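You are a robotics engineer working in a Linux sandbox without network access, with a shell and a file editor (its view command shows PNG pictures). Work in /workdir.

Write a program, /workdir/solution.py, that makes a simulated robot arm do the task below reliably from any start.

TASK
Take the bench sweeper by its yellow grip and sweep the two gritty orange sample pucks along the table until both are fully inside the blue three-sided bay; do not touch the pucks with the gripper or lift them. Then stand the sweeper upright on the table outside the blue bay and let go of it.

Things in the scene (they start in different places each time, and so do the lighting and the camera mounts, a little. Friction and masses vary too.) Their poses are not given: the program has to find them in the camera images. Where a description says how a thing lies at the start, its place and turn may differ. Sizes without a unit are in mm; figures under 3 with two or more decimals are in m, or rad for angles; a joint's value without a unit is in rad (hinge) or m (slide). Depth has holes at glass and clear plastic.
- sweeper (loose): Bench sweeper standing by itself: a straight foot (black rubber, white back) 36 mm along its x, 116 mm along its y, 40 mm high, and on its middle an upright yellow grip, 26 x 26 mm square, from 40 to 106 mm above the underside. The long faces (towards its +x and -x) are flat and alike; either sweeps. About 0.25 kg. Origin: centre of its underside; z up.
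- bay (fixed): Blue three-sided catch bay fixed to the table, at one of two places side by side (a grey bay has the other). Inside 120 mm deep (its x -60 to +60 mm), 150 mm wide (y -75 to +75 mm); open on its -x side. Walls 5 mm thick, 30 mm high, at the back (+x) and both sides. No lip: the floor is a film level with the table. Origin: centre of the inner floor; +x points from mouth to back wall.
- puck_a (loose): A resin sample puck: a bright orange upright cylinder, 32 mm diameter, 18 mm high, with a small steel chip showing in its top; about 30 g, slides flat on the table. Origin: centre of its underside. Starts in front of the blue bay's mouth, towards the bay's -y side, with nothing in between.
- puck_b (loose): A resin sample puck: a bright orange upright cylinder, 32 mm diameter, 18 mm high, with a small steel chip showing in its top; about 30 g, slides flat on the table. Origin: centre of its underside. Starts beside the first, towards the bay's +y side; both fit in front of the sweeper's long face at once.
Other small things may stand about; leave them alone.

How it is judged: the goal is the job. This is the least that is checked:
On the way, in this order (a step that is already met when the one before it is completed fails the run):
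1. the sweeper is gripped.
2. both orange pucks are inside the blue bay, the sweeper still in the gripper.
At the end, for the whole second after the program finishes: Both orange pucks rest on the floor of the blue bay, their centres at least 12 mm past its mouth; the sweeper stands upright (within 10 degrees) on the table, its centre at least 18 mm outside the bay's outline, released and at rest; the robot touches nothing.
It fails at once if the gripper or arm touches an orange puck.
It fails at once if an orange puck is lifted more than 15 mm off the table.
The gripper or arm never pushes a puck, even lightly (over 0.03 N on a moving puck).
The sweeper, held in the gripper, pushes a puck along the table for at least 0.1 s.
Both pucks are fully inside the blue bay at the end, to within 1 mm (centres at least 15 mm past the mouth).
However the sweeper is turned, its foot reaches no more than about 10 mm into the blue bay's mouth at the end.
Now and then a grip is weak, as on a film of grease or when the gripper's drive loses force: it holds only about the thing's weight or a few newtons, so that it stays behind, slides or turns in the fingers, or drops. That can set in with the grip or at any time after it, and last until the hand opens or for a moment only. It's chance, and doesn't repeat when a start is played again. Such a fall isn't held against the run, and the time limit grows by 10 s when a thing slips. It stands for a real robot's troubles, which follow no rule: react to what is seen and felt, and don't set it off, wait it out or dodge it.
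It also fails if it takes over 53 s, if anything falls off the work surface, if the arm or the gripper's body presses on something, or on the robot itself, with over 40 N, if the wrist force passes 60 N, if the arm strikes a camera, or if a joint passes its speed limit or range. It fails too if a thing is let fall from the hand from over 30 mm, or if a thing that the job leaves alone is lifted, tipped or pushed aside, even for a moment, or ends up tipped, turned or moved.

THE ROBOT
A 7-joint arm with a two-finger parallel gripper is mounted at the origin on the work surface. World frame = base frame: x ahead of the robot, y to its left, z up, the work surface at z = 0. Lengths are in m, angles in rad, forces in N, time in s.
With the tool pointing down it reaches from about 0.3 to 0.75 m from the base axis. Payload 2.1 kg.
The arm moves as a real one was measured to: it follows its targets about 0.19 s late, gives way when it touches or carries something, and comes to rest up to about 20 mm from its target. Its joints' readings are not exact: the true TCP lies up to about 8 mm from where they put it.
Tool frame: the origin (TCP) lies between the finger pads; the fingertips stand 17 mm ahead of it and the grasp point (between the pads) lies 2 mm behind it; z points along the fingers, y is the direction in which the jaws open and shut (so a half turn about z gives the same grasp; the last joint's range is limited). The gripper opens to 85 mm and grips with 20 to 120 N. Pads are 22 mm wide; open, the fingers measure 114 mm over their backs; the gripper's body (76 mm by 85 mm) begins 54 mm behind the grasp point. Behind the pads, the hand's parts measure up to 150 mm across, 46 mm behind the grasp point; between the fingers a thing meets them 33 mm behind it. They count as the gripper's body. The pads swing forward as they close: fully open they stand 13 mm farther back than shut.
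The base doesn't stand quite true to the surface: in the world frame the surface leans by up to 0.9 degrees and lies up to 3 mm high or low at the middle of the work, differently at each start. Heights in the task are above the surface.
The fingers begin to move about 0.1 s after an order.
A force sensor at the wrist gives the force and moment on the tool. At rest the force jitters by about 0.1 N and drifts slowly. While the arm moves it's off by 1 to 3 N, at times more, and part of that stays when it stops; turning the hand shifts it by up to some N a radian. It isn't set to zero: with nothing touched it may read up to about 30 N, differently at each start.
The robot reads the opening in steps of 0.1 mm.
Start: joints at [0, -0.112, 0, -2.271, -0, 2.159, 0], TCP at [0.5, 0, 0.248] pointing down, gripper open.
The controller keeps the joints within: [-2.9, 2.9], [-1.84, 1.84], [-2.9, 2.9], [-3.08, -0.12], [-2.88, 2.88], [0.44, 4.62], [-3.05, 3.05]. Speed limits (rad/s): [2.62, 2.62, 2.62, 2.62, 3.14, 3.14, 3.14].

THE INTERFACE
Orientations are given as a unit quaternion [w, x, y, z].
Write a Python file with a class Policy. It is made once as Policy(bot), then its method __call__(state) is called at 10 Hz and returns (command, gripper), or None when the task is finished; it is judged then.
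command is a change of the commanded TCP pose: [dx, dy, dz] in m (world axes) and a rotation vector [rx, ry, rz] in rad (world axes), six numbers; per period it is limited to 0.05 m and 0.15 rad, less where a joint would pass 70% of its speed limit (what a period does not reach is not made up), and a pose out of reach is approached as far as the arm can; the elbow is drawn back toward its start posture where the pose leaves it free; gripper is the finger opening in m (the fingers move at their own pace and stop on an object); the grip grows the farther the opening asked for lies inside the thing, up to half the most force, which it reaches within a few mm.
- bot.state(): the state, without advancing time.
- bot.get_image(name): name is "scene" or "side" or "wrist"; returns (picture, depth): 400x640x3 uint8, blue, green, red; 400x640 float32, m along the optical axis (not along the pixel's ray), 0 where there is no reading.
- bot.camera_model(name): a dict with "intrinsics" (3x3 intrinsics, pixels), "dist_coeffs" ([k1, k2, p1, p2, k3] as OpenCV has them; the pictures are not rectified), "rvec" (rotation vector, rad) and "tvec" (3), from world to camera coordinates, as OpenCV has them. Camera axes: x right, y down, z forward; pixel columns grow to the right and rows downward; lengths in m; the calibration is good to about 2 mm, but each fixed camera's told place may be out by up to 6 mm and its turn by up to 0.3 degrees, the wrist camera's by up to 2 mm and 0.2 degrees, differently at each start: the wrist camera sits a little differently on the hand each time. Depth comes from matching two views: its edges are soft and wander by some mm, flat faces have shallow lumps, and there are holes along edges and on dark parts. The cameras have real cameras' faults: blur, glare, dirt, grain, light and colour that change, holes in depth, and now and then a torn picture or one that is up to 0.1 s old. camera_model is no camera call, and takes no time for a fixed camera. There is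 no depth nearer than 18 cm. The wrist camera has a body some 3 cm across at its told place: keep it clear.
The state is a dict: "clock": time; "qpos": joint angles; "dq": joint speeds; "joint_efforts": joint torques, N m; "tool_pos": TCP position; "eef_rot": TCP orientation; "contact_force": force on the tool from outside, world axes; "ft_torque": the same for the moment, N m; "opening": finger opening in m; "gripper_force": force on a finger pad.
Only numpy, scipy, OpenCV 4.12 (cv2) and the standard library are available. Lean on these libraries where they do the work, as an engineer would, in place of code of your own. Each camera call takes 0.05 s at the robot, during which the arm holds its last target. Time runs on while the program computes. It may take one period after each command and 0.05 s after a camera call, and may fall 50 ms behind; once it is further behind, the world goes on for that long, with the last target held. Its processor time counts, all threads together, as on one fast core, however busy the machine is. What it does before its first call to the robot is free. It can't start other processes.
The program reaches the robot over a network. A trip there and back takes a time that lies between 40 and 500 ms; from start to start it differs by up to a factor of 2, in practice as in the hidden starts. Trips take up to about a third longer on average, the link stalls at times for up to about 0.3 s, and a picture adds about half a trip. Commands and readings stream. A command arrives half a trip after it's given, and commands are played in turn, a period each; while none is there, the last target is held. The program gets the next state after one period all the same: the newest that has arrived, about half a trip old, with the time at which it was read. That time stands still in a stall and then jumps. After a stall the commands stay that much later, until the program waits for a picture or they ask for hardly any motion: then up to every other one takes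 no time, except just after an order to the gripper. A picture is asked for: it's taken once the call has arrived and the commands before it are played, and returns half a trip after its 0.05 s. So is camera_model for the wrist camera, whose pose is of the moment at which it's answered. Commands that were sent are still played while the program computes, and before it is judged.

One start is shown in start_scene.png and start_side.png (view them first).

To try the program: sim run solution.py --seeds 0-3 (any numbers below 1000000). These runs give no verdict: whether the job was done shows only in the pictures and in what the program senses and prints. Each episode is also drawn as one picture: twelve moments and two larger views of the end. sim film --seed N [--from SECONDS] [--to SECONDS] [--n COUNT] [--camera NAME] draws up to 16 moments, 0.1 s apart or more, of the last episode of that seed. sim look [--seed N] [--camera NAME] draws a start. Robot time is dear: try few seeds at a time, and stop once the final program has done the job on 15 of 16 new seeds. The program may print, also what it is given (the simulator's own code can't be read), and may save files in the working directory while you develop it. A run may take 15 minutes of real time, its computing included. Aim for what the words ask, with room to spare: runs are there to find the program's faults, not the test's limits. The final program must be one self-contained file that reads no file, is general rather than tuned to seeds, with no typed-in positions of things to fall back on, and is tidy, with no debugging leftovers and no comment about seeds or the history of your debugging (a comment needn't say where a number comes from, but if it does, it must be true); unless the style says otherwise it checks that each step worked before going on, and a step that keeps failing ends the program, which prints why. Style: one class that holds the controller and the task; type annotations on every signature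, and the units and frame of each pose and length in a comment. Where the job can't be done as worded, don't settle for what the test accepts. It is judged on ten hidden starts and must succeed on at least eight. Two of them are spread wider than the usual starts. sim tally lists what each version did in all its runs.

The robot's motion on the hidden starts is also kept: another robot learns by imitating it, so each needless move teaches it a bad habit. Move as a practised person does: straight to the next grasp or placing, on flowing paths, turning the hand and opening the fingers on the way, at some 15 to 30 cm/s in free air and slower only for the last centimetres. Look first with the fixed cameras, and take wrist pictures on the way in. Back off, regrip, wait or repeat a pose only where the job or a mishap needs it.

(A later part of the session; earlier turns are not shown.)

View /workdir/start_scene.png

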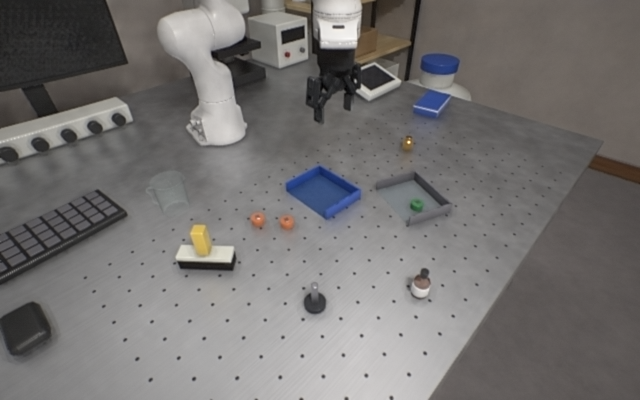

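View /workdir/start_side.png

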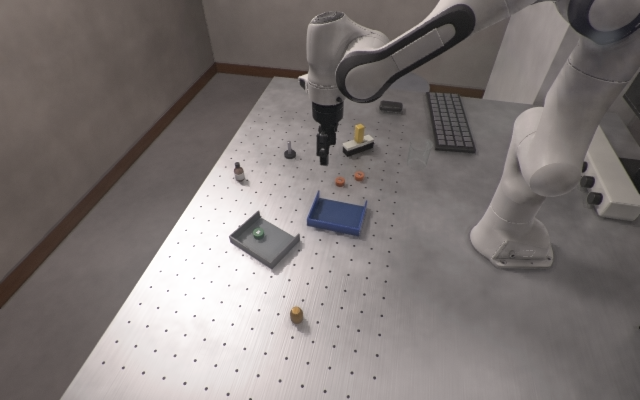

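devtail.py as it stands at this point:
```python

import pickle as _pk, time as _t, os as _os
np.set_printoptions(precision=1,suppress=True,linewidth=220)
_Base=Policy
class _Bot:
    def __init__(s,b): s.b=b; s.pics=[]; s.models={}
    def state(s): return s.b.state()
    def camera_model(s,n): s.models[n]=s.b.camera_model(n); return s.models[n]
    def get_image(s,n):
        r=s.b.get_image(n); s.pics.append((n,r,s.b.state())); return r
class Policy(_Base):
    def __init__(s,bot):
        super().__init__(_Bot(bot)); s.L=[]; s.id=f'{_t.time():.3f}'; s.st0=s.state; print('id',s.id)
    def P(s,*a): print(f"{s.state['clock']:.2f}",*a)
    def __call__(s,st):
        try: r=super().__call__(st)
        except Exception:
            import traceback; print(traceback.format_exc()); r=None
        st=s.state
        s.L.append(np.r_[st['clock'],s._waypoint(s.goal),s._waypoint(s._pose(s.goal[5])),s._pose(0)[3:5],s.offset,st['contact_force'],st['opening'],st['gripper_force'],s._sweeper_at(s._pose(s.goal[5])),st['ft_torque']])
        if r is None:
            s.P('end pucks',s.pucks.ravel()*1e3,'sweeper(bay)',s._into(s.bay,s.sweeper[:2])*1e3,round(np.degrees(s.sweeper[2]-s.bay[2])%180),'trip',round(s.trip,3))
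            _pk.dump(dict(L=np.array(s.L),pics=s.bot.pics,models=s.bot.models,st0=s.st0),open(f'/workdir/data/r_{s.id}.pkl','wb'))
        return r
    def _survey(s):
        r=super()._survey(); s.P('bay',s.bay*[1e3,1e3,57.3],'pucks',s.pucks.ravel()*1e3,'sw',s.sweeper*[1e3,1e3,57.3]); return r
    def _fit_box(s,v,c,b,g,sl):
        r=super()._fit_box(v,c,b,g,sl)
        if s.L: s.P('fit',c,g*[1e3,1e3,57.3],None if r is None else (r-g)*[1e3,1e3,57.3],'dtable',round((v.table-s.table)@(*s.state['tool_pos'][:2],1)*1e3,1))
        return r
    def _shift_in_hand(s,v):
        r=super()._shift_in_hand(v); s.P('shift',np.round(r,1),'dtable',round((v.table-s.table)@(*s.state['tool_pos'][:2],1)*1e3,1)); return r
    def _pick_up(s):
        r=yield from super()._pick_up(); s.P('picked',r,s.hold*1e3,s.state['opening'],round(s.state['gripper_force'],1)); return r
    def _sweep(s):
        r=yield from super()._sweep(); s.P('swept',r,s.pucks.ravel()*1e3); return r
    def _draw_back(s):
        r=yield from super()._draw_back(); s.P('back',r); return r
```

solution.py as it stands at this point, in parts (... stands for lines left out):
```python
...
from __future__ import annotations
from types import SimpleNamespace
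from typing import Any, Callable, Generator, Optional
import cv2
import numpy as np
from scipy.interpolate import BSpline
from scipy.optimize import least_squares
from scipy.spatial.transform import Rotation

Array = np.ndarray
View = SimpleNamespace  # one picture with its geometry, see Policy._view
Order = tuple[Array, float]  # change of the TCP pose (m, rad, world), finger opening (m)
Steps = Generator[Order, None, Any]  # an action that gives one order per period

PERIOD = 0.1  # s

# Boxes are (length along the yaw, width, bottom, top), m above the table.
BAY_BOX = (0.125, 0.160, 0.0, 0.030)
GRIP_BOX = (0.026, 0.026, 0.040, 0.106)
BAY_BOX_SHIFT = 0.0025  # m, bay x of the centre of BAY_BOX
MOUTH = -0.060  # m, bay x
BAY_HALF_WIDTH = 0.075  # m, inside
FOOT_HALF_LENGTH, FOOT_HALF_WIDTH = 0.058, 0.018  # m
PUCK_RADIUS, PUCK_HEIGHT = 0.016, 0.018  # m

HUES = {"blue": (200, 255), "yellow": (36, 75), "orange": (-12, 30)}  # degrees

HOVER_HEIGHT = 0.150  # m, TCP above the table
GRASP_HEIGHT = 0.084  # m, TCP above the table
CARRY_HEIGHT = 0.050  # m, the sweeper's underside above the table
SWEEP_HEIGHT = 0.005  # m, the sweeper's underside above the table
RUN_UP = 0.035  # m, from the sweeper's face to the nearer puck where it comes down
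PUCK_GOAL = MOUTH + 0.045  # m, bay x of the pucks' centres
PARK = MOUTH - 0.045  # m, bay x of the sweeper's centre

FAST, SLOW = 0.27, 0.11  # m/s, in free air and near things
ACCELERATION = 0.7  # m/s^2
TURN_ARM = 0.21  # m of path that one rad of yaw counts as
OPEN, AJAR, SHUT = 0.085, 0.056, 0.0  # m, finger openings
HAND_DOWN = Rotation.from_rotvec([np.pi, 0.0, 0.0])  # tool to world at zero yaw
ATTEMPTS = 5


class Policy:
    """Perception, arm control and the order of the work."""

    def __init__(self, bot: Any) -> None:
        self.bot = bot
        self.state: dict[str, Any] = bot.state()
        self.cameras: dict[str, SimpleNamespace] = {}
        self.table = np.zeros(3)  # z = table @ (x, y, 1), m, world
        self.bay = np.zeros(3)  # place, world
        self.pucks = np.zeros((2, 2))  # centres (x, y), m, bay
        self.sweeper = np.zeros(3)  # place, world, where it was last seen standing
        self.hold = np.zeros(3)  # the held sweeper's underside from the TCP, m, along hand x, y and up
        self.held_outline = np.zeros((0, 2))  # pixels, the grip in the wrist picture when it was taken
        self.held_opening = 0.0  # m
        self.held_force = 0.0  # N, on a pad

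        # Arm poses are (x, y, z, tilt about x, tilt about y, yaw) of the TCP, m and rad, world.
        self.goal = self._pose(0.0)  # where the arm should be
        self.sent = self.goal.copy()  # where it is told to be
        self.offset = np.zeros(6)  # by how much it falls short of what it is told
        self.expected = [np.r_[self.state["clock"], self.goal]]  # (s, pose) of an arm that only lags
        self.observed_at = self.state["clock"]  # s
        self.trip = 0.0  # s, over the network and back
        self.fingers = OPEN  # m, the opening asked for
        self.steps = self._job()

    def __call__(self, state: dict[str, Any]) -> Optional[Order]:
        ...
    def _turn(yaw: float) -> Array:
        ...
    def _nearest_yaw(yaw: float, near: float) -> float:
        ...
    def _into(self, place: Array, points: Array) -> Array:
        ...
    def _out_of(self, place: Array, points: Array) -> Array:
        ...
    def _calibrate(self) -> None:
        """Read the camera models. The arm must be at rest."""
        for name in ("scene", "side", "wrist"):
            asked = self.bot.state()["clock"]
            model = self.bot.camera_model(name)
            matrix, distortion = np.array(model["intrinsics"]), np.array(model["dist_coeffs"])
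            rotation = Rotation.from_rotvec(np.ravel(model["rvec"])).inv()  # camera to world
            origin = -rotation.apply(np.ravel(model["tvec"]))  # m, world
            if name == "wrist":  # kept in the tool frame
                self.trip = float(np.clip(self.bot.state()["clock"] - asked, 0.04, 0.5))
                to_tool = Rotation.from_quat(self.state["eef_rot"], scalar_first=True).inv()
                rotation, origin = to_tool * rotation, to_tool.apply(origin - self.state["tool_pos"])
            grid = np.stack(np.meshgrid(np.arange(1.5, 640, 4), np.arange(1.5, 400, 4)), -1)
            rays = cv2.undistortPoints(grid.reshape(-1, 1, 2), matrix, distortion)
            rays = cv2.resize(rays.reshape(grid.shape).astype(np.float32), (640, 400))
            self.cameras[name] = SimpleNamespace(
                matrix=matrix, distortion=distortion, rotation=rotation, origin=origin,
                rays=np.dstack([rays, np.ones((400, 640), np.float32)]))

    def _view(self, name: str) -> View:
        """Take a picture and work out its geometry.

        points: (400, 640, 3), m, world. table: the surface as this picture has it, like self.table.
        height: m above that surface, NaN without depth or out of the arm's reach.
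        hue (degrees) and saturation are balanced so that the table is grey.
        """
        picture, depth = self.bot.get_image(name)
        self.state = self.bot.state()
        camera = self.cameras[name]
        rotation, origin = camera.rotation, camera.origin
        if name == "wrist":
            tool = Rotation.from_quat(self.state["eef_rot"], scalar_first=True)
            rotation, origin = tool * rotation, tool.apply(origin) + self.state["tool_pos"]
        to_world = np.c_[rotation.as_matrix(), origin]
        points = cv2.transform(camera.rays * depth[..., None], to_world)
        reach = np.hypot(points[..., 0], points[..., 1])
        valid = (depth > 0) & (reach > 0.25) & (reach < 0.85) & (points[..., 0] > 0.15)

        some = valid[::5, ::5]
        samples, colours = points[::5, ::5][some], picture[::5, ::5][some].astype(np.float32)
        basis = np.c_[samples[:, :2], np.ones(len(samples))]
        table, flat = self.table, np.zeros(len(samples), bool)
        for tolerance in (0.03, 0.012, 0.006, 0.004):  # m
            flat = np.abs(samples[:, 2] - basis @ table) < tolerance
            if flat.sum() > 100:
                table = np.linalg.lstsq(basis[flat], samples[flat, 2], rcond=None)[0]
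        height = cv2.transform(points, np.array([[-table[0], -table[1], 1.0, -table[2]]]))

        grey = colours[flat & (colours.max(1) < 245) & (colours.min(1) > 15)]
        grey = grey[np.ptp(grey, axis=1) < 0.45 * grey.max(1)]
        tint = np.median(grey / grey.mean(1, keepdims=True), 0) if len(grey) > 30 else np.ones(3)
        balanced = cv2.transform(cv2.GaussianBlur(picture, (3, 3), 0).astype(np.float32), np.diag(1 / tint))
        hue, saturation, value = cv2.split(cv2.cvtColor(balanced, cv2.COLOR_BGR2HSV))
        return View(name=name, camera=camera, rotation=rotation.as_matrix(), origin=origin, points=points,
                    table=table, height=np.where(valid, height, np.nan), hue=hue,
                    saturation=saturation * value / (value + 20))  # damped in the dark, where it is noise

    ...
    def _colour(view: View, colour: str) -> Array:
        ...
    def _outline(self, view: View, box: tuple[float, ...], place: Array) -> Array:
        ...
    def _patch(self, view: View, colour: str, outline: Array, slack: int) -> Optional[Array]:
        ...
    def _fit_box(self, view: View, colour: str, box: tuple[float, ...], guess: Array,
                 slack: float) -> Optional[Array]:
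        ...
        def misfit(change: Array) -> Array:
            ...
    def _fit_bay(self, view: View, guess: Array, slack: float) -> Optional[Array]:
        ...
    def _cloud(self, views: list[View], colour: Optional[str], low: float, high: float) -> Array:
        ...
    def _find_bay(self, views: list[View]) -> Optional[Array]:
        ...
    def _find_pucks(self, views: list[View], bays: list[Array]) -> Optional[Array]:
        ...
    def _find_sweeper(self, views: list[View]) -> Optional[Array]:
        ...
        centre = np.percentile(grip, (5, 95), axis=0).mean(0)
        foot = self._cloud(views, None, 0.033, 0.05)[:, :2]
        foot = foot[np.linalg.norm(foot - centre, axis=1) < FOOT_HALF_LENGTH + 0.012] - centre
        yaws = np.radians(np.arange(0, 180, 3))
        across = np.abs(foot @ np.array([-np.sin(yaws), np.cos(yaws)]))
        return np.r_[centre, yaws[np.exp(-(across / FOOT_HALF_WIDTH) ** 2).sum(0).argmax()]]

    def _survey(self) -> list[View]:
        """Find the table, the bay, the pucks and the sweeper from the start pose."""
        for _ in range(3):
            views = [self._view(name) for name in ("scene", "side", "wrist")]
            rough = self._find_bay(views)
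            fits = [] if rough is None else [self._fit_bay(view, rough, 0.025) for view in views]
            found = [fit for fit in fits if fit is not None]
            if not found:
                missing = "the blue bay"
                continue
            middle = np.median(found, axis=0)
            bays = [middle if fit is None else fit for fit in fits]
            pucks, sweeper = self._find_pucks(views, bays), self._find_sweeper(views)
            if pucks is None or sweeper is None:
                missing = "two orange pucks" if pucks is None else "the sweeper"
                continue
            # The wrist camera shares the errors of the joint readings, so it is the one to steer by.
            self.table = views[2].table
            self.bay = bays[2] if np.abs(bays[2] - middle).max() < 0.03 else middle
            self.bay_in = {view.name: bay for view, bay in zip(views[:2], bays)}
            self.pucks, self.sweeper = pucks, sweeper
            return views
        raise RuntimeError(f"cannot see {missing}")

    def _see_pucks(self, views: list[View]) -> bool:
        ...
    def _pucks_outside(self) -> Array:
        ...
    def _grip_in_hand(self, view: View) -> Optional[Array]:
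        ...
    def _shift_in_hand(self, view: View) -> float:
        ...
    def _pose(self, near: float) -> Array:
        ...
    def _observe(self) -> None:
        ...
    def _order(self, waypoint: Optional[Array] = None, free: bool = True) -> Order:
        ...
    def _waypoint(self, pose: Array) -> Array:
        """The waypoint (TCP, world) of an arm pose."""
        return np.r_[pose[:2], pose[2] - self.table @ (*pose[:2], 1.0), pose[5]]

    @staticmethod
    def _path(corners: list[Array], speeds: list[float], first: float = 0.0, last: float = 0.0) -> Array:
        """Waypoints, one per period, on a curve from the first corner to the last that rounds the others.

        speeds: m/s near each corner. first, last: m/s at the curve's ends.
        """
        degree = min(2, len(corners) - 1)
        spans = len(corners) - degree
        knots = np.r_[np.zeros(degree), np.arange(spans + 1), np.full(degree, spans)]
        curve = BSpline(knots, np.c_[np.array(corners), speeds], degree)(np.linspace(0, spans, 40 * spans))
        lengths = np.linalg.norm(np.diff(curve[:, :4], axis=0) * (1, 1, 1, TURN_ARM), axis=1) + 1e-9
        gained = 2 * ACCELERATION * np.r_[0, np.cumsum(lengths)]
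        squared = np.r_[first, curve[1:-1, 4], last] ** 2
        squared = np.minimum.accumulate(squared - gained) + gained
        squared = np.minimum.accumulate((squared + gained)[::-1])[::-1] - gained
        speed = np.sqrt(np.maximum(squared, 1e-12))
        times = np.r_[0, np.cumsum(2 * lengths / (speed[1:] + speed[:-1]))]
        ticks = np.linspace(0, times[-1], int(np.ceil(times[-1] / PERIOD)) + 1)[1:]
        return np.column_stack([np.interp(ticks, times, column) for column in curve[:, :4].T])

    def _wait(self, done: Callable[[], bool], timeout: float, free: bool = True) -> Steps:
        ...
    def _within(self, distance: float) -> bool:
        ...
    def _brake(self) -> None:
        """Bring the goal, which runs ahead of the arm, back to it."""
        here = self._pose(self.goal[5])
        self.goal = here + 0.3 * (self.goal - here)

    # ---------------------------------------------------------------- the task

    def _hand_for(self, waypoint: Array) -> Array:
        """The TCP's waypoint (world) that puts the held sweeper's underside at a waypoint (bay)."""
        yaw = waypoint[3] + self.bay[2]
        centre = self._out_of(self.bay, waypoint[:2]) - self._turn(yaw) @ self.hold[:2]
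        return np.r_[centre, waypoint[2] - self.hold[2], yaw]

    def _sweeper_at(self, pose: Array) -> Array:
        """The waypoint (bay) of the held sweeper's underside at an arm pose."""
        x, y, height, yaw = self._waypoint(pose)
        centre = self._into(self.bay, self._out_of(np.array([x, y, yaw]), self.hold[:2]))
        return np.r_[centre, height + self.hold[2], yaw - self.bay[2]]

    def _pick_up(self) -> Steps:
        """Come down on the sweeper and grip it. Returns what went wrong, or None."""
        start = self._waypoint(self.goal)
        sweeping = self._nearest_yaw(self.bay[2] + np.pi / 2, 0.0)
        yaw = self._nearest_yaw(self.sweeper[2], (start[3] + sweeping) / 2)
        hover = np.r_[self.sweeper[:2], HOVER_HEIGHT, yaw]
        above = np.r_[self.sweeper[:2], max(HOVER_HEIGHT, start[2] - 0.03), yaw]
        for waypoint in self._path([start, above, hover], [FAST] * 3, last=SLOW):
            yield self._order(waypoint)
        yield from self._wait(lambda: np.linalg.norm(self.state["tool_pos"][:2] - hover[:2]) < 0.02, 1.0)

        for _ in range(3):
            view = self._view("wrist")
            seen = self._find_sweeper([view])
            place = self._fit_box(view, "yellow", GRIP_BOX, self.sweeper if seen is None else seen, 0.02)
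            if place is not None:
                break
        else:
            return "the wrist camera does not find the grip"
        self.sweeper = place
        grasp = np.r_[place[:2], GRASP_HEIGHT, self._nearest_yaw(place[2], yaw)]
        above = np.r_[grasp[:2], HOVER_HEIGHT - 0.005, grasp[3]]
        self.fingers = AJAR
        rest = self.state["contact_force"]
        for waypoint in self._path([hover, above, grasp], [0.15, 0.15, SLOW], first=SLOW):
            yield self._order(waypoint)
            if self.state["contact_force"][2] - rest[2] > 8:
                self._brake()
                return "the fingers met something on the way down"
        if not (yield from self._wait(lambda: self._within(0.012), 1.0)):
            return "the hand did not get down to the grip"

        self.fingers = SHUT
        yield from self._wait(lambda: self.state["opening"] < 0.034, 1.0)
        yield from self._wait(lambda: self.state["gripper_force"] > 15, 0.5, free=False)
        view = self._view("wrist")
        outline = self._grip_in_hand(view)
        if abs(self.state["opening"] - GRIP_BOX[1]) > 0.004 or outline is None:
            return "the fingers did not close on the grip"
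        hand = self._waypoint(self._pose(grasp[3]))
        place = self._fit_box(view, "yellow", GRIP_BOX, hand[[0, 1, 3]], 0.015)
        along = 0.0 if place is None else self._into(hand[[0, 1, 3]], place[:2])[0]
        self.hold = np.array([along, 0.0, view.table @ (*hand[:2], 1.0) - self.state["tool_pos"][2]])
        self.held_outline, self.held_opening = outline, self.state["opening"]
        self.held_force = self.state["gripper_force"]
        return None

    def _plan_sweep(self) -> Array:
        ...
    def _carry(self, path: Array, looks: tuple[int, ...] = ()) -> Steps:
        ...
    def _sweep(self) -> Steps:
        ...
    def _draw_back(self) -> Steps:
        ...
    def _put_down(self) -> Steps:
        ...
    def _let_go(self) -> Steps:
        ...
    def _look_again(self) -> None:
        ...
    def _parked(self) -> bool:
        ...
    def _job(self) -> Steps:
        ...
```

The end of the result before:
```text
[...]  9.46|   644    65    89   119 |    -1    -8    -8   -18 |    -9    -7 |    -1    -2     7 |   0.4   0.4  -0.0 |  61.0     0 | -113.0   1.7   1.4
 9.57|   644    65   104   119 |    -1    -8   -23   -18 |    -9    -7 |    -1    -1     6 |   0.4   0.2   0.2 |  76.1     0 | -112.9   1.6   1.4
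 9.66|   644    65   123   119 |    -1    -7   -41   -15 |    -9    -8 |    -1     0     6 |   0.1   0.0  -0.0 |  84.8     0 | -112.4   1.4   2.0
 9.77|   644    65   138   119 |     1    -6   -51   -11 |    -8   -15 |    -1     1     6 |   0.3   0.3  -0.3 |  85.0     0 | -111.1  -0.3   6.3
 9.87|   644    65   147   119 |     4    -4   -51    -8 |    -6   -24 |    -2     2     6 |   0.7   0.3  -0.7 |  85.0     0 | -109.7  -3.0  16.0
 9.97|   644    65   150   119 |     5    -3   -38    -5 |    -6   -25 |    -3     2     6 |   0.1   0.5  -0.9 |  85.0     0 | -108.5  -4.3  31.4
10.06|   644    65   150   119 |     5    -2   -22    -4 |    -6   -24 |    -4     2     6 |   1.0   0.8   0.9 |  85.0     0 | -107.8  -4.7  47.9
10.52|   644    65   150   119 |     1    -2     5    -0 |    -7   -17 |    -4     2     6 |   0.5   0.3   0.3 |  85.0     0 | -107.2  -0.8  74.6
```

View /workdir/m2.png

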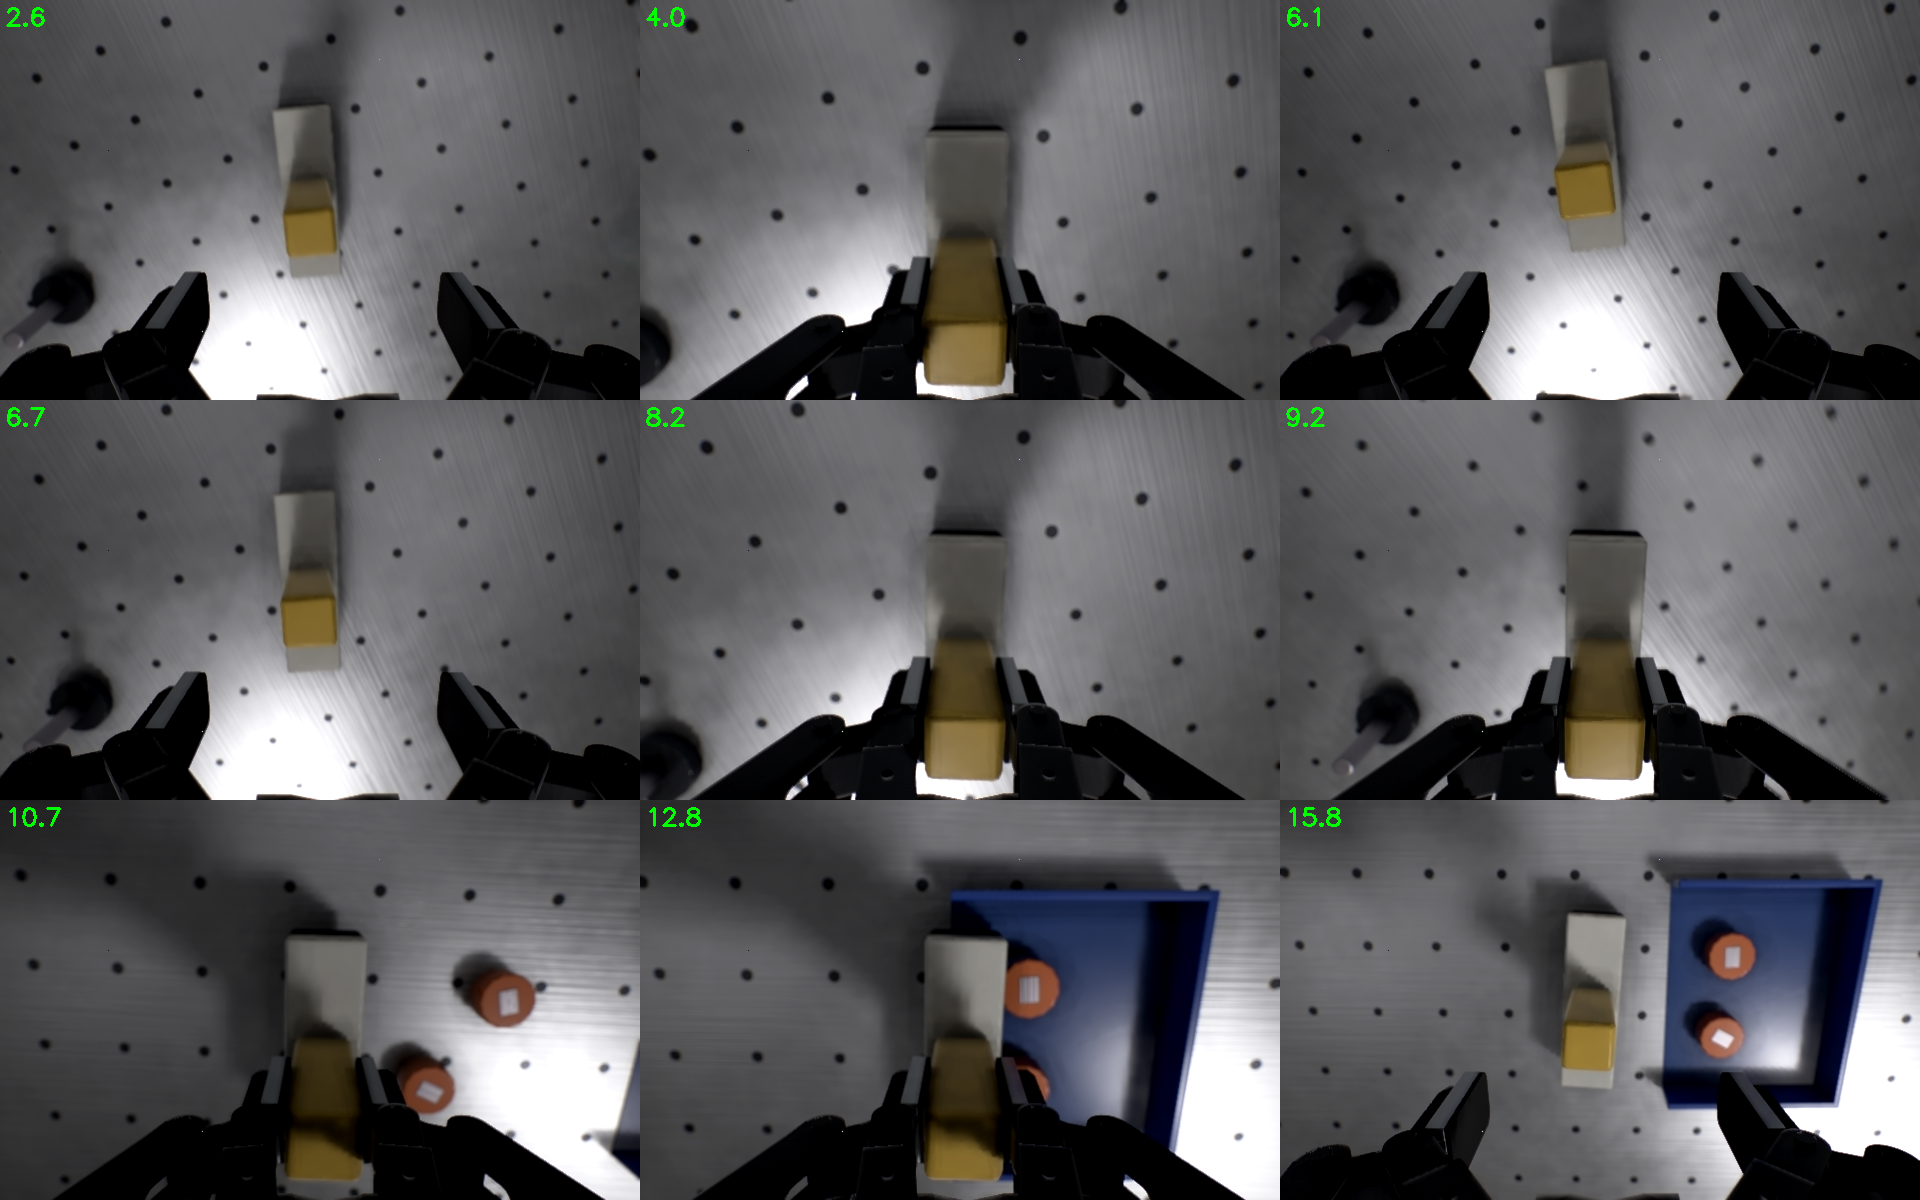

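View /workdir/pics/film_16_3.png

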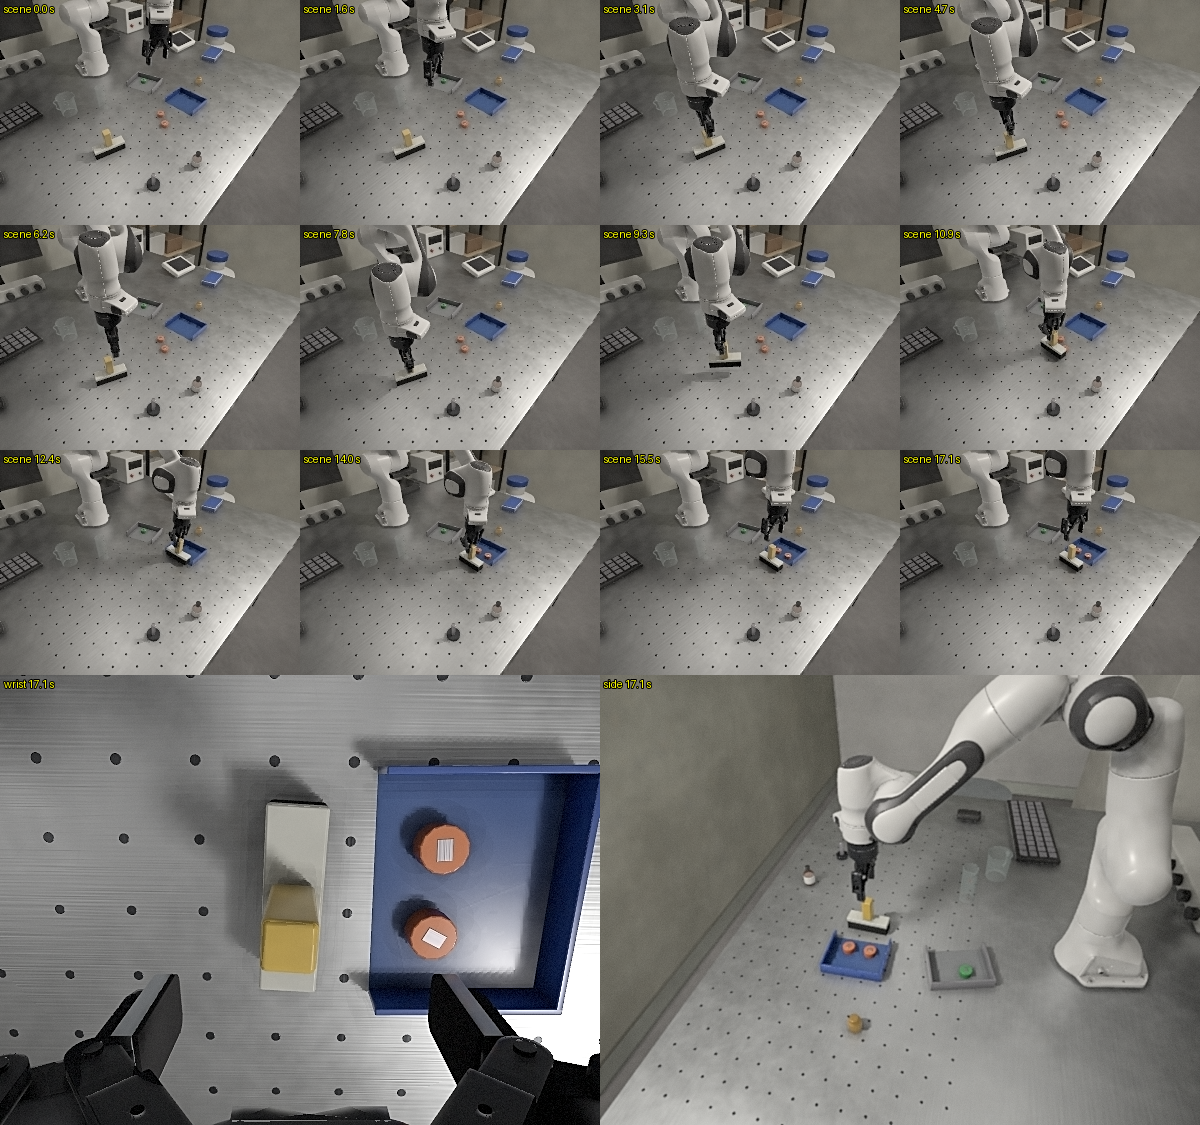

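```bash
cd /workdir; cat > off2.py <<'E'
import pickle,glob,time,numpy as np,cv2,solution as S,sys
np.set_printoptions(precision=1,suppress=True,linewidth=200)
class Bot:
    def __init__(s,d): s.d=d;s.i=0;s.st=d['st0']
    def state(s): return s.st
    def get_image(s,n):
        p=s.d['pics'][s.i];s.i+=1;s.st=p[2];return p[1]
    def camera_model(s,n): return s.d['models'][n]
U=np.array([1e3,1e3,57.3]);T=[]
for f in sorted(glob.glob('data/r_*')):
    d=pickle.load(open(f,'rb'));b=Bot(d);p=S.Policy(b);p._calibrate();p._survey();print(f)
    while b.i<len(d['pics']):
        n,(im,_),st=d['pics'][b.i];p.state=b.st=st;v=p._view(n)
        if n!='wrist':continue
        r=p._fit_bay(v,p.bay,.015)
        h=p._waypoint(p._pose(0))
        print(' ',round(st['clock'],1),p._into(p.bay,h[:2])*1e3,None if r is None else np.r_[p._into(p.bay,r[:2]),r[2]-p.bay[2]]*U)
        if st['opening']<.03 and len(T)<6 and h[2]<.087 and p._into(p.bay,h[:2])[0]<-.3:
            g=p._fit_box(v,'yellow',S.GRIP_BOX,h[[0,1,3]],.015);im=im.copy()
            for box in (S.GRIP_BOX,(.116,.036,0,.04)): cv2.polylines(im,[(p._outline(v,box,g)*16).astype('i4')],True,(0,255,0),1,shift=4)
            T.append(cv2.resize(im[80:,200:440],None,fx=2,fy=2))
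cv2.imwrite('m.png',np.hstack(T))
E
python3 off2.py
```

View /workdir/m.png

```text
data/r_1799213672.329.pkl
  1.9 [-349.4  255. ] None
  3.3 [-360.6  256.5] None
  4.2 [-335.   191.1] None
  5.6 [-250.2   11.8] [ 11.  -13.4 -21.2]
  7.6 [-51.7   9.8] [11.6  6.7  0.9]
  10.5 [-107.2    7.2] [-1.2 -2.9  0.2]
data/r_1799213672.334.pkl
  2.1 [-372.5 -100.6] None
  3.5 [-379.1 -110.4] None
  4.3 [-344.6  -96.3] None
  5.4 [-199.     2.5] [10.9  0.2 -1.9]
  7.0 [-55.4  -0.4] None
  9.7 [-105.4   -8.9] [0.4 1.7 0. ]
data/r_1799213672.433.pkl
  2.6 [-435.9   44.8] None
  4.0 [-443.1   36.5] None
  6.1 [-410.7   23.2] None
  6.7 [-431.3   32.1] None
  8.2 [-446.7   28.7] None
  9.2 [-396.    11.5] None
  10.7 [-247.4   12.8] [9.4 1.  0.6]
  12.8 [-53.3   5.7] [10.1  8.4  0.1]
  15.8 [-106.8    3.6] [-0.1  0.8  0.4]
```

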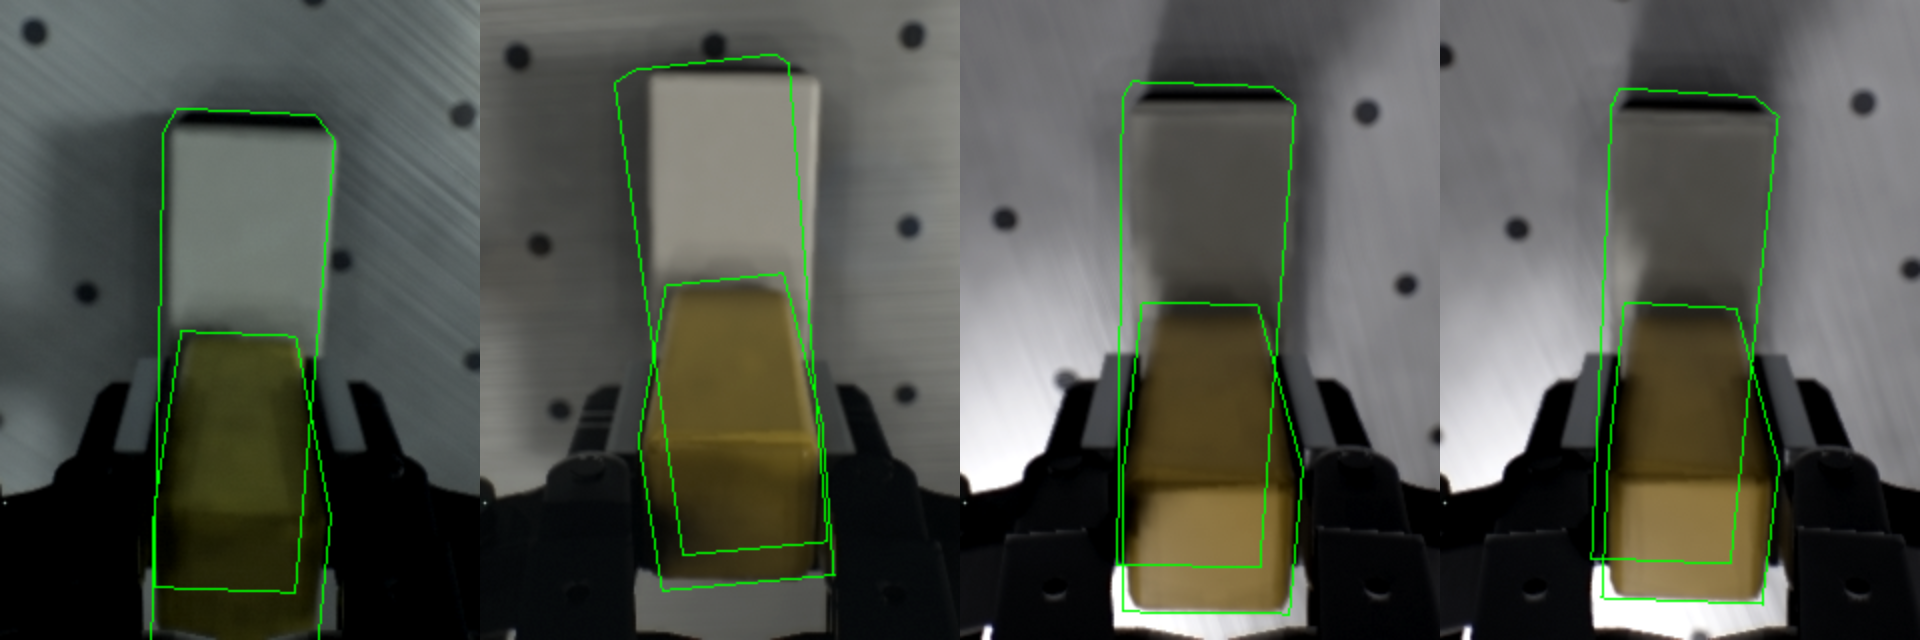

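```bash
cd /workdir; python3 - <<'E'
s=open('solution.py').read()
def rep(a,b):
    global s
    assert s.count(a)==1,a
    s=s.replace(a,b)
rep("""        picture, depth = self.bot.get_image(name)
        self.state = self.bot.state()
""","""        before = self.bot.state()
        picture, depth = self.bot.get_image(name)
        self.state = after = self.bot.state()
""")
rep("""            tool = Rotation.from_quat(self.state["eef_rot"], scalar_first=True)
            rotation, origin = tool * rotation, tool.apply(origin) + self.state["tool_pos"]
""","""            back = PICTURE_AGE / max(after["clock"] - before["clock"], PICTURE_AGE)
            tool = Rotation.from_quat([before["eef_rot"], after["eef_rot"]], scalar_first=True).mean([back, 1 - back])
            position = back * before["tool_pos"] + (1 - back) * after["tool_pos"]  # m, world
            rotation, origin = tool * rotation, tool.apply(origin) + position
""")
rep("PERIOD = 0.1  # s\n","PERIOD = 0.1  # s\nPICTURE_AGE = 0.07  # s, by which a picture is older than the state read after it\n")
rep("GRASP_HEIGHT = 0.084","GRASP_HEIGHT = 0.087")
rep("SWEEP_HEIGHT = 0.005","SWEEP_HEIGHT = 0.007")
rep("PUCK_GOAL = MOUTH + 0.045","PUCK_GOAL = MOUTH + 0.048")
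rep("PARK = MOUTH - 0.045","PARK = MOUTH - 0.043")
rep("ATTEMPTS = 5\n","""SLIDE_LIMIT = 14  # pixels in the wrist picture, some 6 mm of the grip in the fingers
BUMP_FORCE = 7.0  # N, of sudden change at the wrist
ATTEMPTS = 6
""")
rep("""            self.bay = bays[2] if np.abs(bays[2] - middle).max() < 0.03 else middle
""","""            leeway = np.array([0.009, 0.009, 0.02])  # m, m, rad
            self.bay = middle + np.clip(bays[2] - middle, -leeway, leeway)
""")
rep("    def _survey(self) -> list[View]:","    def _survey(self) -> None:")
rep("            return views\n","            return\n")
rep("""        self.pucks = np.zeros((2, 2))""","""        self.bay_in: dict[str, Array] = {}  # the same as each fixed camera has it
        self.pucks = np.zeros((2, 2))""")
a=s.index("    def _pick_up(self)")
s=s[:a]+'''    def _approach(self) -> Steps:
        """Bring the open hand over the sweeper and find it from there. Returns what went wrong, or None."""
        start = self._waypoint(self.goal)
        yaw = self._nearest_yaw(self.sweeper[2], (start[3] + self._sweeping_yaw()) / 2)
        hover = np.r_[self.sweeper[:2], HOVER_HEIGHT, yaw]
        above = np.r_[self.sweeper[:2], max(HOVER_HEIGHT, start[2] - 0.03), yaw]
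        for waypoint in self._path([start, above, hover], [FAST] * 3, last=SLOW):
            yield self._order(waypoint)
        yield from self._wait(lambda: np.linalg.norm(self.state["tool_pos"][:2] - hover[:2]) < 0.025, 1.0)
        for _ in range(3):
            view = self._view("wrist")
            seen = self._find_sweeper([view])
            place = self._fit_box(view, "yellow", GRIP_BOX, self.sweeper if seen is None else seen, 0.02)
            if place is not None:
                self.sweeper = place
                return None
        return "the wrist camera does not find the grip"

    def _grip(self) -> Steps:
        """Come down around the grip and close on it. Returns what went wrong, or None."""
        start = self._waypoint(self.goal)
        grasp = np.r_[self.sweeper[:2], GRASP_HEIGHT, self._nearest_yaw(self.sweeper[2], start[3])]
        above = np.r_[grasp[:2], 0.9 * start[2] + 0.1 * GRASP_HEIGHT, grasp[3]]
        self.fingers = AJAR
        rest = self.state["contact_force"]
        for waypoint in self._path([start, above, grasp], [0.17, 0.17, SLOW], first=SLOW):
            yield self._order(waypoint)
            if self.state["contact_force"][2] - rest[2] > BUMP_FORCE:
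                self._brake()
                return "the fingers met something on the way down"
        if not (yield from self._wait(lambda: self._within(0.018), 1.0)):
            return "the hand did not get down to the grip"

        self.fingers = SHUT
        yield from self._wait(lambda: self.state["opening"] < 0.04, 1.0)
        yield from self._wait(lambda: self.state["gripper_force"] > 15, 0.5, free=False)
        for _ in range(2):
            view = self._view("wrist")
            outline = self._grip_in_hand(view)
            if outline is not None:
                break
        if abs(self.state["opening"] - GRIP_BOX[1]) > 0.004 or outline is None:
            return "the fingers did not close on the grip"
        if self.state["gripper_force"] < WEAK_GRIP:
            return "the grip is weak"
        hand = self._waypoint(self._pose(grasp[3]))[[0, 1, 3]]
        place = self._fit_box(view, "yellow", GRIP_BOX, hand, 0.015)
        along = self._into(hand, (self.sweeper if place is None else place)[:2])[0]
        self.hold = np.array([along, 0.0, view.table @ (*hand[:2], 1.0) - self.state["tool_pos"][2]])
        self.held_outline, self.held_opening = outline, self.state["opening"]
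        return None

    def _plan_sweep(self) -> Array:
        """Waypoints (bay) of the sweeper from where it is, behind the pucks and into the bay."""
        pucks = self._pucks_outside()
        start = self._sweeper_at(self.goal)
        yaw = self._sweeping_yaw() - self.bay[2]
        reach = FOOT_HALF_WIDTH + PUCK_RADIUS  # m, from the sweeper's centre to a puck's that it pushes
        cover = FOOT_HALF_LENGTH - 0.018  # m, off centre, up to which a puck is safely before the face
        left, right = pucks[:, 1].max(), pucks[:, 1].min()
        y = np.clip(0.0, left - cover, right + cover) if left - right < 2 * cover else (left + right) / 2
        contact = pucks[:, 0].min() - reach
        end = np.array([PUCK_GOAL - reach, 0.0, SWEEP_HEIGHT, yaw])
        entry = np.array([min(max(contact + 0.005, MOUTH - 0.05), end[0]), 0.0, SWEEP_HEIGHT, yaw])
        touch = np.array([min(contact, entry[0]), y, SWEEP_HEIGHT, yaw])

        if -0.012 < contact - start[0] < 2 * RUN_UP and abs(start[1] - y) < 0.018 and abs(start[3] - yaw) < 0.25:
            raised = np.r_[start[:2], SWEEP_HEIGHT + 0.002, start[3]]  # it is behind them already
            return self._path([start, raised, *(c for c in (touch, entry) if c[0] > start[0]), end], [SLOW] * 2)

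        down = touch - (RUN_UP, 0, 0, 0)
        lifted = np.r_[start[:2], CARRY_HEIGHT + 0.01, start[3]]
        behind = np.r_[down[:2], CARRY_HEIGHT - 0.01, yaw]
        for bow in (0.0, 0.02, 0.04, 0.07):  # m, so that the sweeper passes around the pucks, not over them
            via = (lifted + behind) / 2 - (bow, 0, 0, 0)
            path = self._path([start, lifted, via, behind, down, touch, entry, end], [0.15, 0.2, FAST, 0.18, SLOW])
            gaps = [np.abs(self._into(waypoint[[0, 1, 3]], self.pucks)) - (FOOT_HALF_LENGTH, FOOT_HALF_WIDTH)
                    for waypoint in path if waypoint[2] > PUCK_HEIGHT]
            if np.linalg.norm(np.maximum(gaps, 0), axis=2).min() > PUCK_RADIUS + 0.012:
                break
        return path

    def _carry(self, path: Array, looks: tuple[int, ...] = ()) -> Steps:
        """Move the held sweeper along waypoints (bay), with a wrist picture after those numbered in looks.

        Returns what went wrong, or None.
        """
        usual = self.state["contact_force"]  # N, world; follows the sensor's drift
        for index, waypoint in enumerate(path):
            yield self._order(self._hand_for(waypoint))
            change = self.state["contact_force"] - usual
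            usual = usual + 0.1 * change
            trouble = None
            if abs(self.state["opening"] - self.held_opening) > 0.003:
                trouble = "the sweeper moved in the fingers"
            elif self.state["gripper_force"] < WEAK_GRIP:
                trouble = "the grip went weak"
            elif np.linalg.norm(change) > BUMP_FORCE:
                trouble = "the sweeper ran into something"
            elif index in looks and self._shift_in_hand(self._view("wrist")) > SLIDE_LIMIT:
                trouble = "the sweeper slid in the fingers"
            if trouble:
                self._brake()
                return trouble
        return None

    def _sweep(self) -> Steps:
        """Sweep the pucks into the bay. Returns what went wrong, or None."""
        path = self._plan_sweep()
        path = np.vstack([path, path[-1]])  # the arm lags, and would turn back short of the end
        coming_down = np.flatnonzero(path[:, 2] > 0.6 * CARRY_HEIGHT)[-1:]
        return (yield from self._carry(path, (*coming_down, len(path) - 1)))

    def _draw_back(self) -> Steps:
        """Draw the held sweeper straight out of the bay and look at the pucks. Returns what went wrong, or None."""
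        start = self._sweeper_at(self.goal)
        raised = np.r_[start[:2], SWEEP_HEIGHT, start[3]]
        out = np.r_[min(PARK, start[0]), raised[1:]]
        trouble = yield from self._carry(self._path([start, raised, out], [0.17]))
        if trouble or self._see_pucks([self._view("side"), self._view("wrist")]):
            return trouble
        return "the pucks are not seen after the stroke"

    def _work(self) -> Steps:
        """With the sweeper in hand, get both pucks in and it out. Returns what went wrong, or None."""
        for _ in range(2):
            trouble = (yield from self._sweep()) if len(self._pucks_outside()) else None
            trouble = trouble or (yield from self._draw_back())
            if trouble or not len(self._pucks_outside()):
                return trouble
        return "a puck stays outside"

    def _holding(self) -> bool:
        """Whether there is something between the closed fingers."""
        return self.fingers == SHUT and self.state["opening"] > GRIP_BOX[1] / 2

    def _put_down(self) -> Steps:
        """Lower the sweeper, while it is in the fingers, until the table takes it."""
        start = self._waypoint(self.goal)
        rest = self.state["contact_force"][2]  # N
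        standing = -self.hold[2]  # m, TCP above the table

        def borne() -> float:
            """N that the table has taken."""
            return self.state["contact_force"][2] - rest

        def height() -> float:
            """m of the underside above the table, if it has not slid."""
            return self._waypoint(self._pose(0.0))[2] - standing

        for waypoint in self._path([start, np.r_[start[:2], standing - 0.009, start[3]]], [SLOW, 0.06]):
            if not self._holding() or borne() > 4:
                break
            yield self._order(waypoint, free=False)
        yield from self._wait(lambda: not self._holding() or borne() > 4 or height() < -0.001
                              or (borne() > 1.5 and height() < 0.004), 0.6, free=False)
        self.goal[2] = max(self.goal[2], self.state["tool_pos"][2] - 0.003)

    def _open(self, opening: float, enough: float) -> Steps:
        """Ask for a finger opening (m) and wait until it is at least enough (m)."""
        self.fingers = opening
        if not (yield from self._wait(lambda: self.state["opening"] > enough, 1.5, free=False)):
            raise RuntimeError("the fingers do not open")

    def _rise(self) -> Steps:
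        """Lift the hand straight up, clear of the grip."""
        start = self._waypoint(self.goal)
        for waypoint in self._path([start, np.r_[start[:2], max(start[2], HOVER_HEIGHT), start[3]]], [0.2]):
            yield self._order(waypoint)
        yield from self._wait(lambda: self._within(0.025), 0.6)

    def _still_in_reach(self) -> bool:
        """Whether the sweeper stands between the opened fingers; if so, update its and the pucks' places."""
        views = [self._view("side"), self._view("wrist")]
        hand = self._waypoint(self._pose(self.goal[5]))[[0, 1, 3]]
        place = self._fit_box(views[1], "yellow", GRIP_BOX, hand, 0.015)
        if place is None or np.linalg.norm(place[:2] - hand[:2]) > 0.012 or not self._see_pucks(views):
            return False
        self.sweeper = np.r_[place[:2], hand[2]]
        return True

    def _look_again(self) -> None:
        """Find the pucks and the standing sweeper anew, with the hand above it."""
        for _ in range(3):
            views = [self._view(name) for name in ("scene", "side", "wrist")]
            sweeper = self._find_sweeper(views)
            if self._see_pucks(views) and sweeper is not None:
                self.sweeper = sweeper
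                return
        raise RuntimeError("the sweeper is not seen standing" if sweeper is None else "the pucks are not seen")

    def _parked(self) -> bool:
        """Whether the sweeper's foot stands wholly before the bay's mouth."""
        foot = np.array([[x, y] for x in (-1, 1) for y in (-1, 1)]) * (FOOT_HALF_LENGTH, FOOT_HALF_WIDTH)
        return self._into(self.bay, self._out_of(self.sweeper, foot))[:, 0].max() < MOUTH - 0.003

    def _job(self) -> Steps:
        """The whole task; after a mishap the sweeper is stood down, looked at and gripped anew."""
        self._calibrate()
        self._survey()
        in_reach = False
        for _ in range(ATTEMPTS):
            trouble = None if in_reach else (yield from self._approach())
            trouble = trouble or (yield from self._grip())
            if trouble is None:
                trouble = yield from self._work()
                yield from self._put_down()
            if trouble:
                print(f"Mishap: {trouble}.")
            if self._holding():
                yield from self._open(AJAR if trouble else OPEN, 0.036)
                finished = not len(self._pucks_outside()) and self._sweeper_at(self.goal)[0] < PARK + 0.012
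                in_reach = bool(trouble) and not finished and self._still_in_reach()
                if in_reach:
                    continue
            in_reach = False
            yield from self._rise()
            yield from self._open(OPEN, 0.036)
            self._look_again()
            if not len(self._pucks_outside()) and self._parked():
                print("Both pucks are in the bay and the sweeper stands outside it.")
                return
        yield from self._rise()
        raise RuntimeError(f"not done after {ATTEMPTS} attempts")
'''
rep("BUMP_FORCE =","WEAK_GRIP = 30.0  # N on a pad, half of what a sound grip gives\nBUMP_FORCE =")
rep("        self.held_force = 0.0  # N, on a pad\n","")
rep('''    def _hand_for(self''','''    def _sweeping_yaw(self) -> float:
        """Yaw (rad, world) of the hand with the sweeper's long face square to the bay."""
        return self._nearest_yaw(self.bay[2] + np.pi / 2, 0.0)

    def _hand_for(self''')
rep("speeds: m/s near each corner. first","speeds: m/s near each corner, the last also for the corners after it. first")
rep("        curve = BSpline(knots, np.c_[np.array(corners), speeds]","        speeds = speeds + speeds[-1:] * (len(corners) - len(speeds))\n        curve = BSpline(knots, np.c_[np.array(corners), speeds]")
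rep("[start, above, hover], [FAST] * 3","[start, above, hover], [FAST]")
rep("end], [SLOW] * 2)","end], [SLOW])")
rep("FAST, SLOW = 0.27, 0.11","FAST, SLOW = 0.27, 0.12")
open('solution.py','w').write(s)
t=open('devtail.py').read()
t=t.replace("_pick_up","_grip")
t+='''    def _carry(s,p,l=()):
        r=yield from super()._carry(p,l); return r
    def _see_pucks(s,v):
        r=super()._see_pucks(v); s.P('pucks',r,s.pucks.ravel()*1e3); return r
'''
t=t.replace("""            _pk.dump""","""            L=np.array(s.L); k=(L[:,20]<.03)&(L[:,21]>10); m=k&(L[:,22]>-.085); w=k&(L[:,22]>s.x0-.04)&(abs(L[:,23])<.04)
            if m.any(): print('in mouth y',L[m,23].min().round(4)*1e3,L[m,23].max().round(4)*1e3,'stroke h',L[w,24][:-4].min().round(4)*1e3,L[w,24].max().round(4)*1e3)
            _pk.dump""").replace("r=super()._survey();","r=super()._survey(); s.x0=s.pucks[:,0].min();")
open('devtail.py','w').write(t)
E
mkdir -p old; mv data/r_* old; cat solution.py devtail.py > dev.py; sim run dev.py --seeds 4-9
```

```text
seed 4: ran (12.18 s, 0.06 s of it while the program computed)
  peaks (forces smoothed over 0.04 s; joint_speed as a share of its limit): {'wrist_N': 3.54, 'joint_speed': 0.37}
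  printed:
    id 1799213851.479
    0.37 bay [561.7 212.7  84.8] pucks [-158.  -22. -138.   30.] sw [ 542.1 -357.6   72. ]
    2.64 fit yellow [ 540.5 -359.6   75. ] [ 0.9  1.2 -2.7] dtable -1.6
    3.76 fit yellow [ 544.1 -359.9   72.2] [-0.2 -1.7 -0.7] dtable -1.1
    3.76 picked None [ -1.7   0.  -82.9] 0.025326 61.4
    6.28 shift 2.0 dtable -0.9
    8.30 shift 10.0 dtable 1.0
    8.30 swept None [-158.  -22. -138.   30.]
    9.13 pucks True [-18.  28. -16. -24.]
    9.13 back None
    10.87 pucks True [-18.  30. -18. -24.]
    Both pucks are in the bay and the sweeper stands outside it.
    10.87 end pucks [-18.  30. -18. -24.] sweeper(bay) [-111.6   -5.4] 89 trip 0.04
    in mouth y -6.8 -0.8 stroke h 2.0 11.4
seed 5: ran (10.04 s, 0.1 s of it while the program computed)
  peaks (forces smoothed over 0.04 s; joint_speed as a share of its limit): {'wrist_N': 3.48, 'joint_speed': 0.29}
  printed:
    id 1799213851.550
    0.38 bay [636.8  43.   87.7] pucks [-124.   32. -122.  -22.] sw [ 444.6 -189.6   18. ]
    1.74 fit yellow [ 439.9 -190.8   18. ] [2.8 2.1 3.7] dtable -2.2
    2.86 fit yellow [ 439.4 -188.6   21.7] [1.5 2.2 0.1] dtable -1.1
    2.86 picked None [  2.2   0.  -82.9] 0.025326 62.8
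    4.17 shift 2.0 dtable -0.9
    5.89 shift 3.0 dtable 0.1
    5.89 swept None [-124.   32. -122.  -22.]
    6.72 pucks True [-14. -24. -12.  28.]
    6.72 back None
    8.68 pucks True [-12.  28. -14. -26.]
    Both pucks are in the bay and the sweeper stands outside it.
    8.68 end pucks [-12.  28. -14. -26.] sweeper(bay) [-109.8    4.8] 86 trip 0.04
    in mouth y -6.5 -0.0 stroke h 0.9 7.5
seed 6: ran (11.33 s, 0.05 s of it while the program computed)
  peaks (forces smoothed over 0.04 s; joint_speed as a share of its limit): {'wrist_N': 13.89, 'joint_speed': 0.38}
  printed:
    id 1799213851.479
    0.38 bay [534.5 132.2  89.1] pucks [-192.  -32. -122.   30.] sw [ 549.8 -219.6   48. ]
    2.38 fit yellow [ 543.8 -222.2   48. ] [1.9 0.6 0.8] dtable 2.7
    3.59 fit yellow [ 548.5 -221.4   48.8] [-1.9 -1.8 -1. ] dtable -1.0
    3.59 picked None [ -2.7   0.  -87.4] 0.025326 59.6
    4.91 shift 2.1 dtable -0.3
    7.23 shift 3.5 dtable 0.9
    7.23 swept None [-192.  -32. -122.   30.]
    8.07 pucks True [-16.  36. -16. -28.]
    8.07 back None
    10.02 pucks True [-16.  36. -16. -28.]
    Both pucks are in the bay and the sweeper stands outside it.
    10.02 end pucks [-16.  36. -16. -28.] sweeper(bay) [-109.    -4.9] 88 trip 0.04
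    in mouth y 2.0 6.7 stroke h 6.8 8.7
seed 7: ran (10.52 s, 0.05 s of it while the program computed)
  peaks (forces smoothed over 0.04 s; joint_speed as a share of its limit): {'wrist_N': 5.57, 'joint_speed': 0.26}
  printed:
    id 1799213851.520
    0.38 bay [645.4 169.1  87.6] pucks [-166.   26. -164.  -28.] sw [ 506.8 -221.5   15. ]
    1.86 fit yellow [ 503.2 -227.1   15. ] [4.2 1.2 1.3] dtable -3.3
    2.98 fit yellow [ 510.8 -227.2   16.2] [-4.8 -1.8 -0.8] dtable -1.0
    2.98 picked None [ -5.1   0.  -81.7] 0.02546 61.1
    4.38 shift 5.7 dtable -0.7
    6.41 shift 2.1 dtable 0.1
    6.41 swept None [-166.   26. -164.  -28.]
    7.25 pucks True [-14.  22. -16. -30.]
    7.25 back None
    9.20 pucks True [-16. -32. -16.  20.]
    Both pucks are in the bay and the sweeper stands outside it.
    9.20 end pucks [-16. -32. -16.  20.] sweeper(bay) [-108.1   -4.1] 89 trip 0.04
    in mouth y -4.6 1.8 stroke h 2.1 10.9
seed 8: ran (12.08 s, 0.06 s of it while the program computed)
  peaks (forces smoothed over 0.04 s; joint_speed as a share of its limit): {'wrist_N': 11.09, 'joint_speed': 0.4}
  printed:
    id 1799213870.044
    0.37 bay [492.4 114.4  94.8] pucks [-164.  -30. -188.   28.] sw [ 442.6 -304.4   57. ]
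    2.84 fit yellow [ 440.  -304.3   63. ] [ 1.9  0.8 -2.3] dtable 0.5
    4.05 fit yellow [ 442.9 -304.2   60.7] [ 1.1 -0.9 -2.9] dtable -0.5
    4.05 picked None [ -0.2   0.  -82.9] 0.025326 59.3
    5.67 shift 1.4 dtable -0.9
    7.89 shift 2.0 dtable 0.1
    7.89 swept None [-164.  -30. -188.   28.]
    8.72 pucks True [-18.  32. -22. -22.]
    8.72 back None
    10.77 pucks True [-20. -24. -22.  32.]
    Both pucks are in the bay and the sweeper stands outside it.
    10.77 end pucks [-20. -24. -22.  32.] sweeper(bay) [-113.     1.3] 88 trip 0.04
    in mouth y 0.2 1.1 stroke h 1.8 7.8
seed 9: ran (10.9 s, 0.05 s of it while the program computed)
  peaks (forces smoothed over 0.04 s; joint_speed as a share of its limit): {'wrist_N': 4.23, 'joint_speed': 0.27}
  printed:
    id 1799213870.615
    0.37 bay [601.2  95.7  94.4] pucks [-136.   32. -166.  -24.] sw [ 454.  -144.7  126. ]
    1.88 fit yellow [ 452.1 -143.6  123. ] [ 1.7 -3.2  2.3] dtable -2.3
    3.10 fit yellow [ 451.4 -146.1  -54.8] [ 1.  -1.5 -2.6] dtable -0.7
    3.10 picked None [  1.8   0.  -85.2] 0.025326 62.3
    4.71 shift 3.0 dtable 0.1
    6.83 shift 2.1 dtable 0.9
    6.83 swept None [-136.   32. -166.  -24.]
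    7.65 pucks True [-12. -26. -12.  36.]
    7.65 back None
    9.58 pucks True [-14. -26. -12.  36.]
    Both pucks are in the bay and the sweeper stands outside it.
    9.58 end pucks [-14. -26. -12.  36.] sweeper(bay) [-107.6    5.1] 89 trip 0.04
    in mouth y 0.6 1.0 stroke h 3.7 7.8
seed 4 drawn, picture: /workdir/pics/film_22_4.png
seed 5 drawn, picture: /workdir/pics/film_22_5.png
seed 6 drawn, picture: /workdir/pics/film_22_6.png
seed 7 drawn, picture: /workdir/pics/film_22_7.png
seed 8 drawn, picture: /workdir/pics/film_22_8.png
seed 9 drawn, picture: /workdir/pics/film_22_9.png
6 run
```

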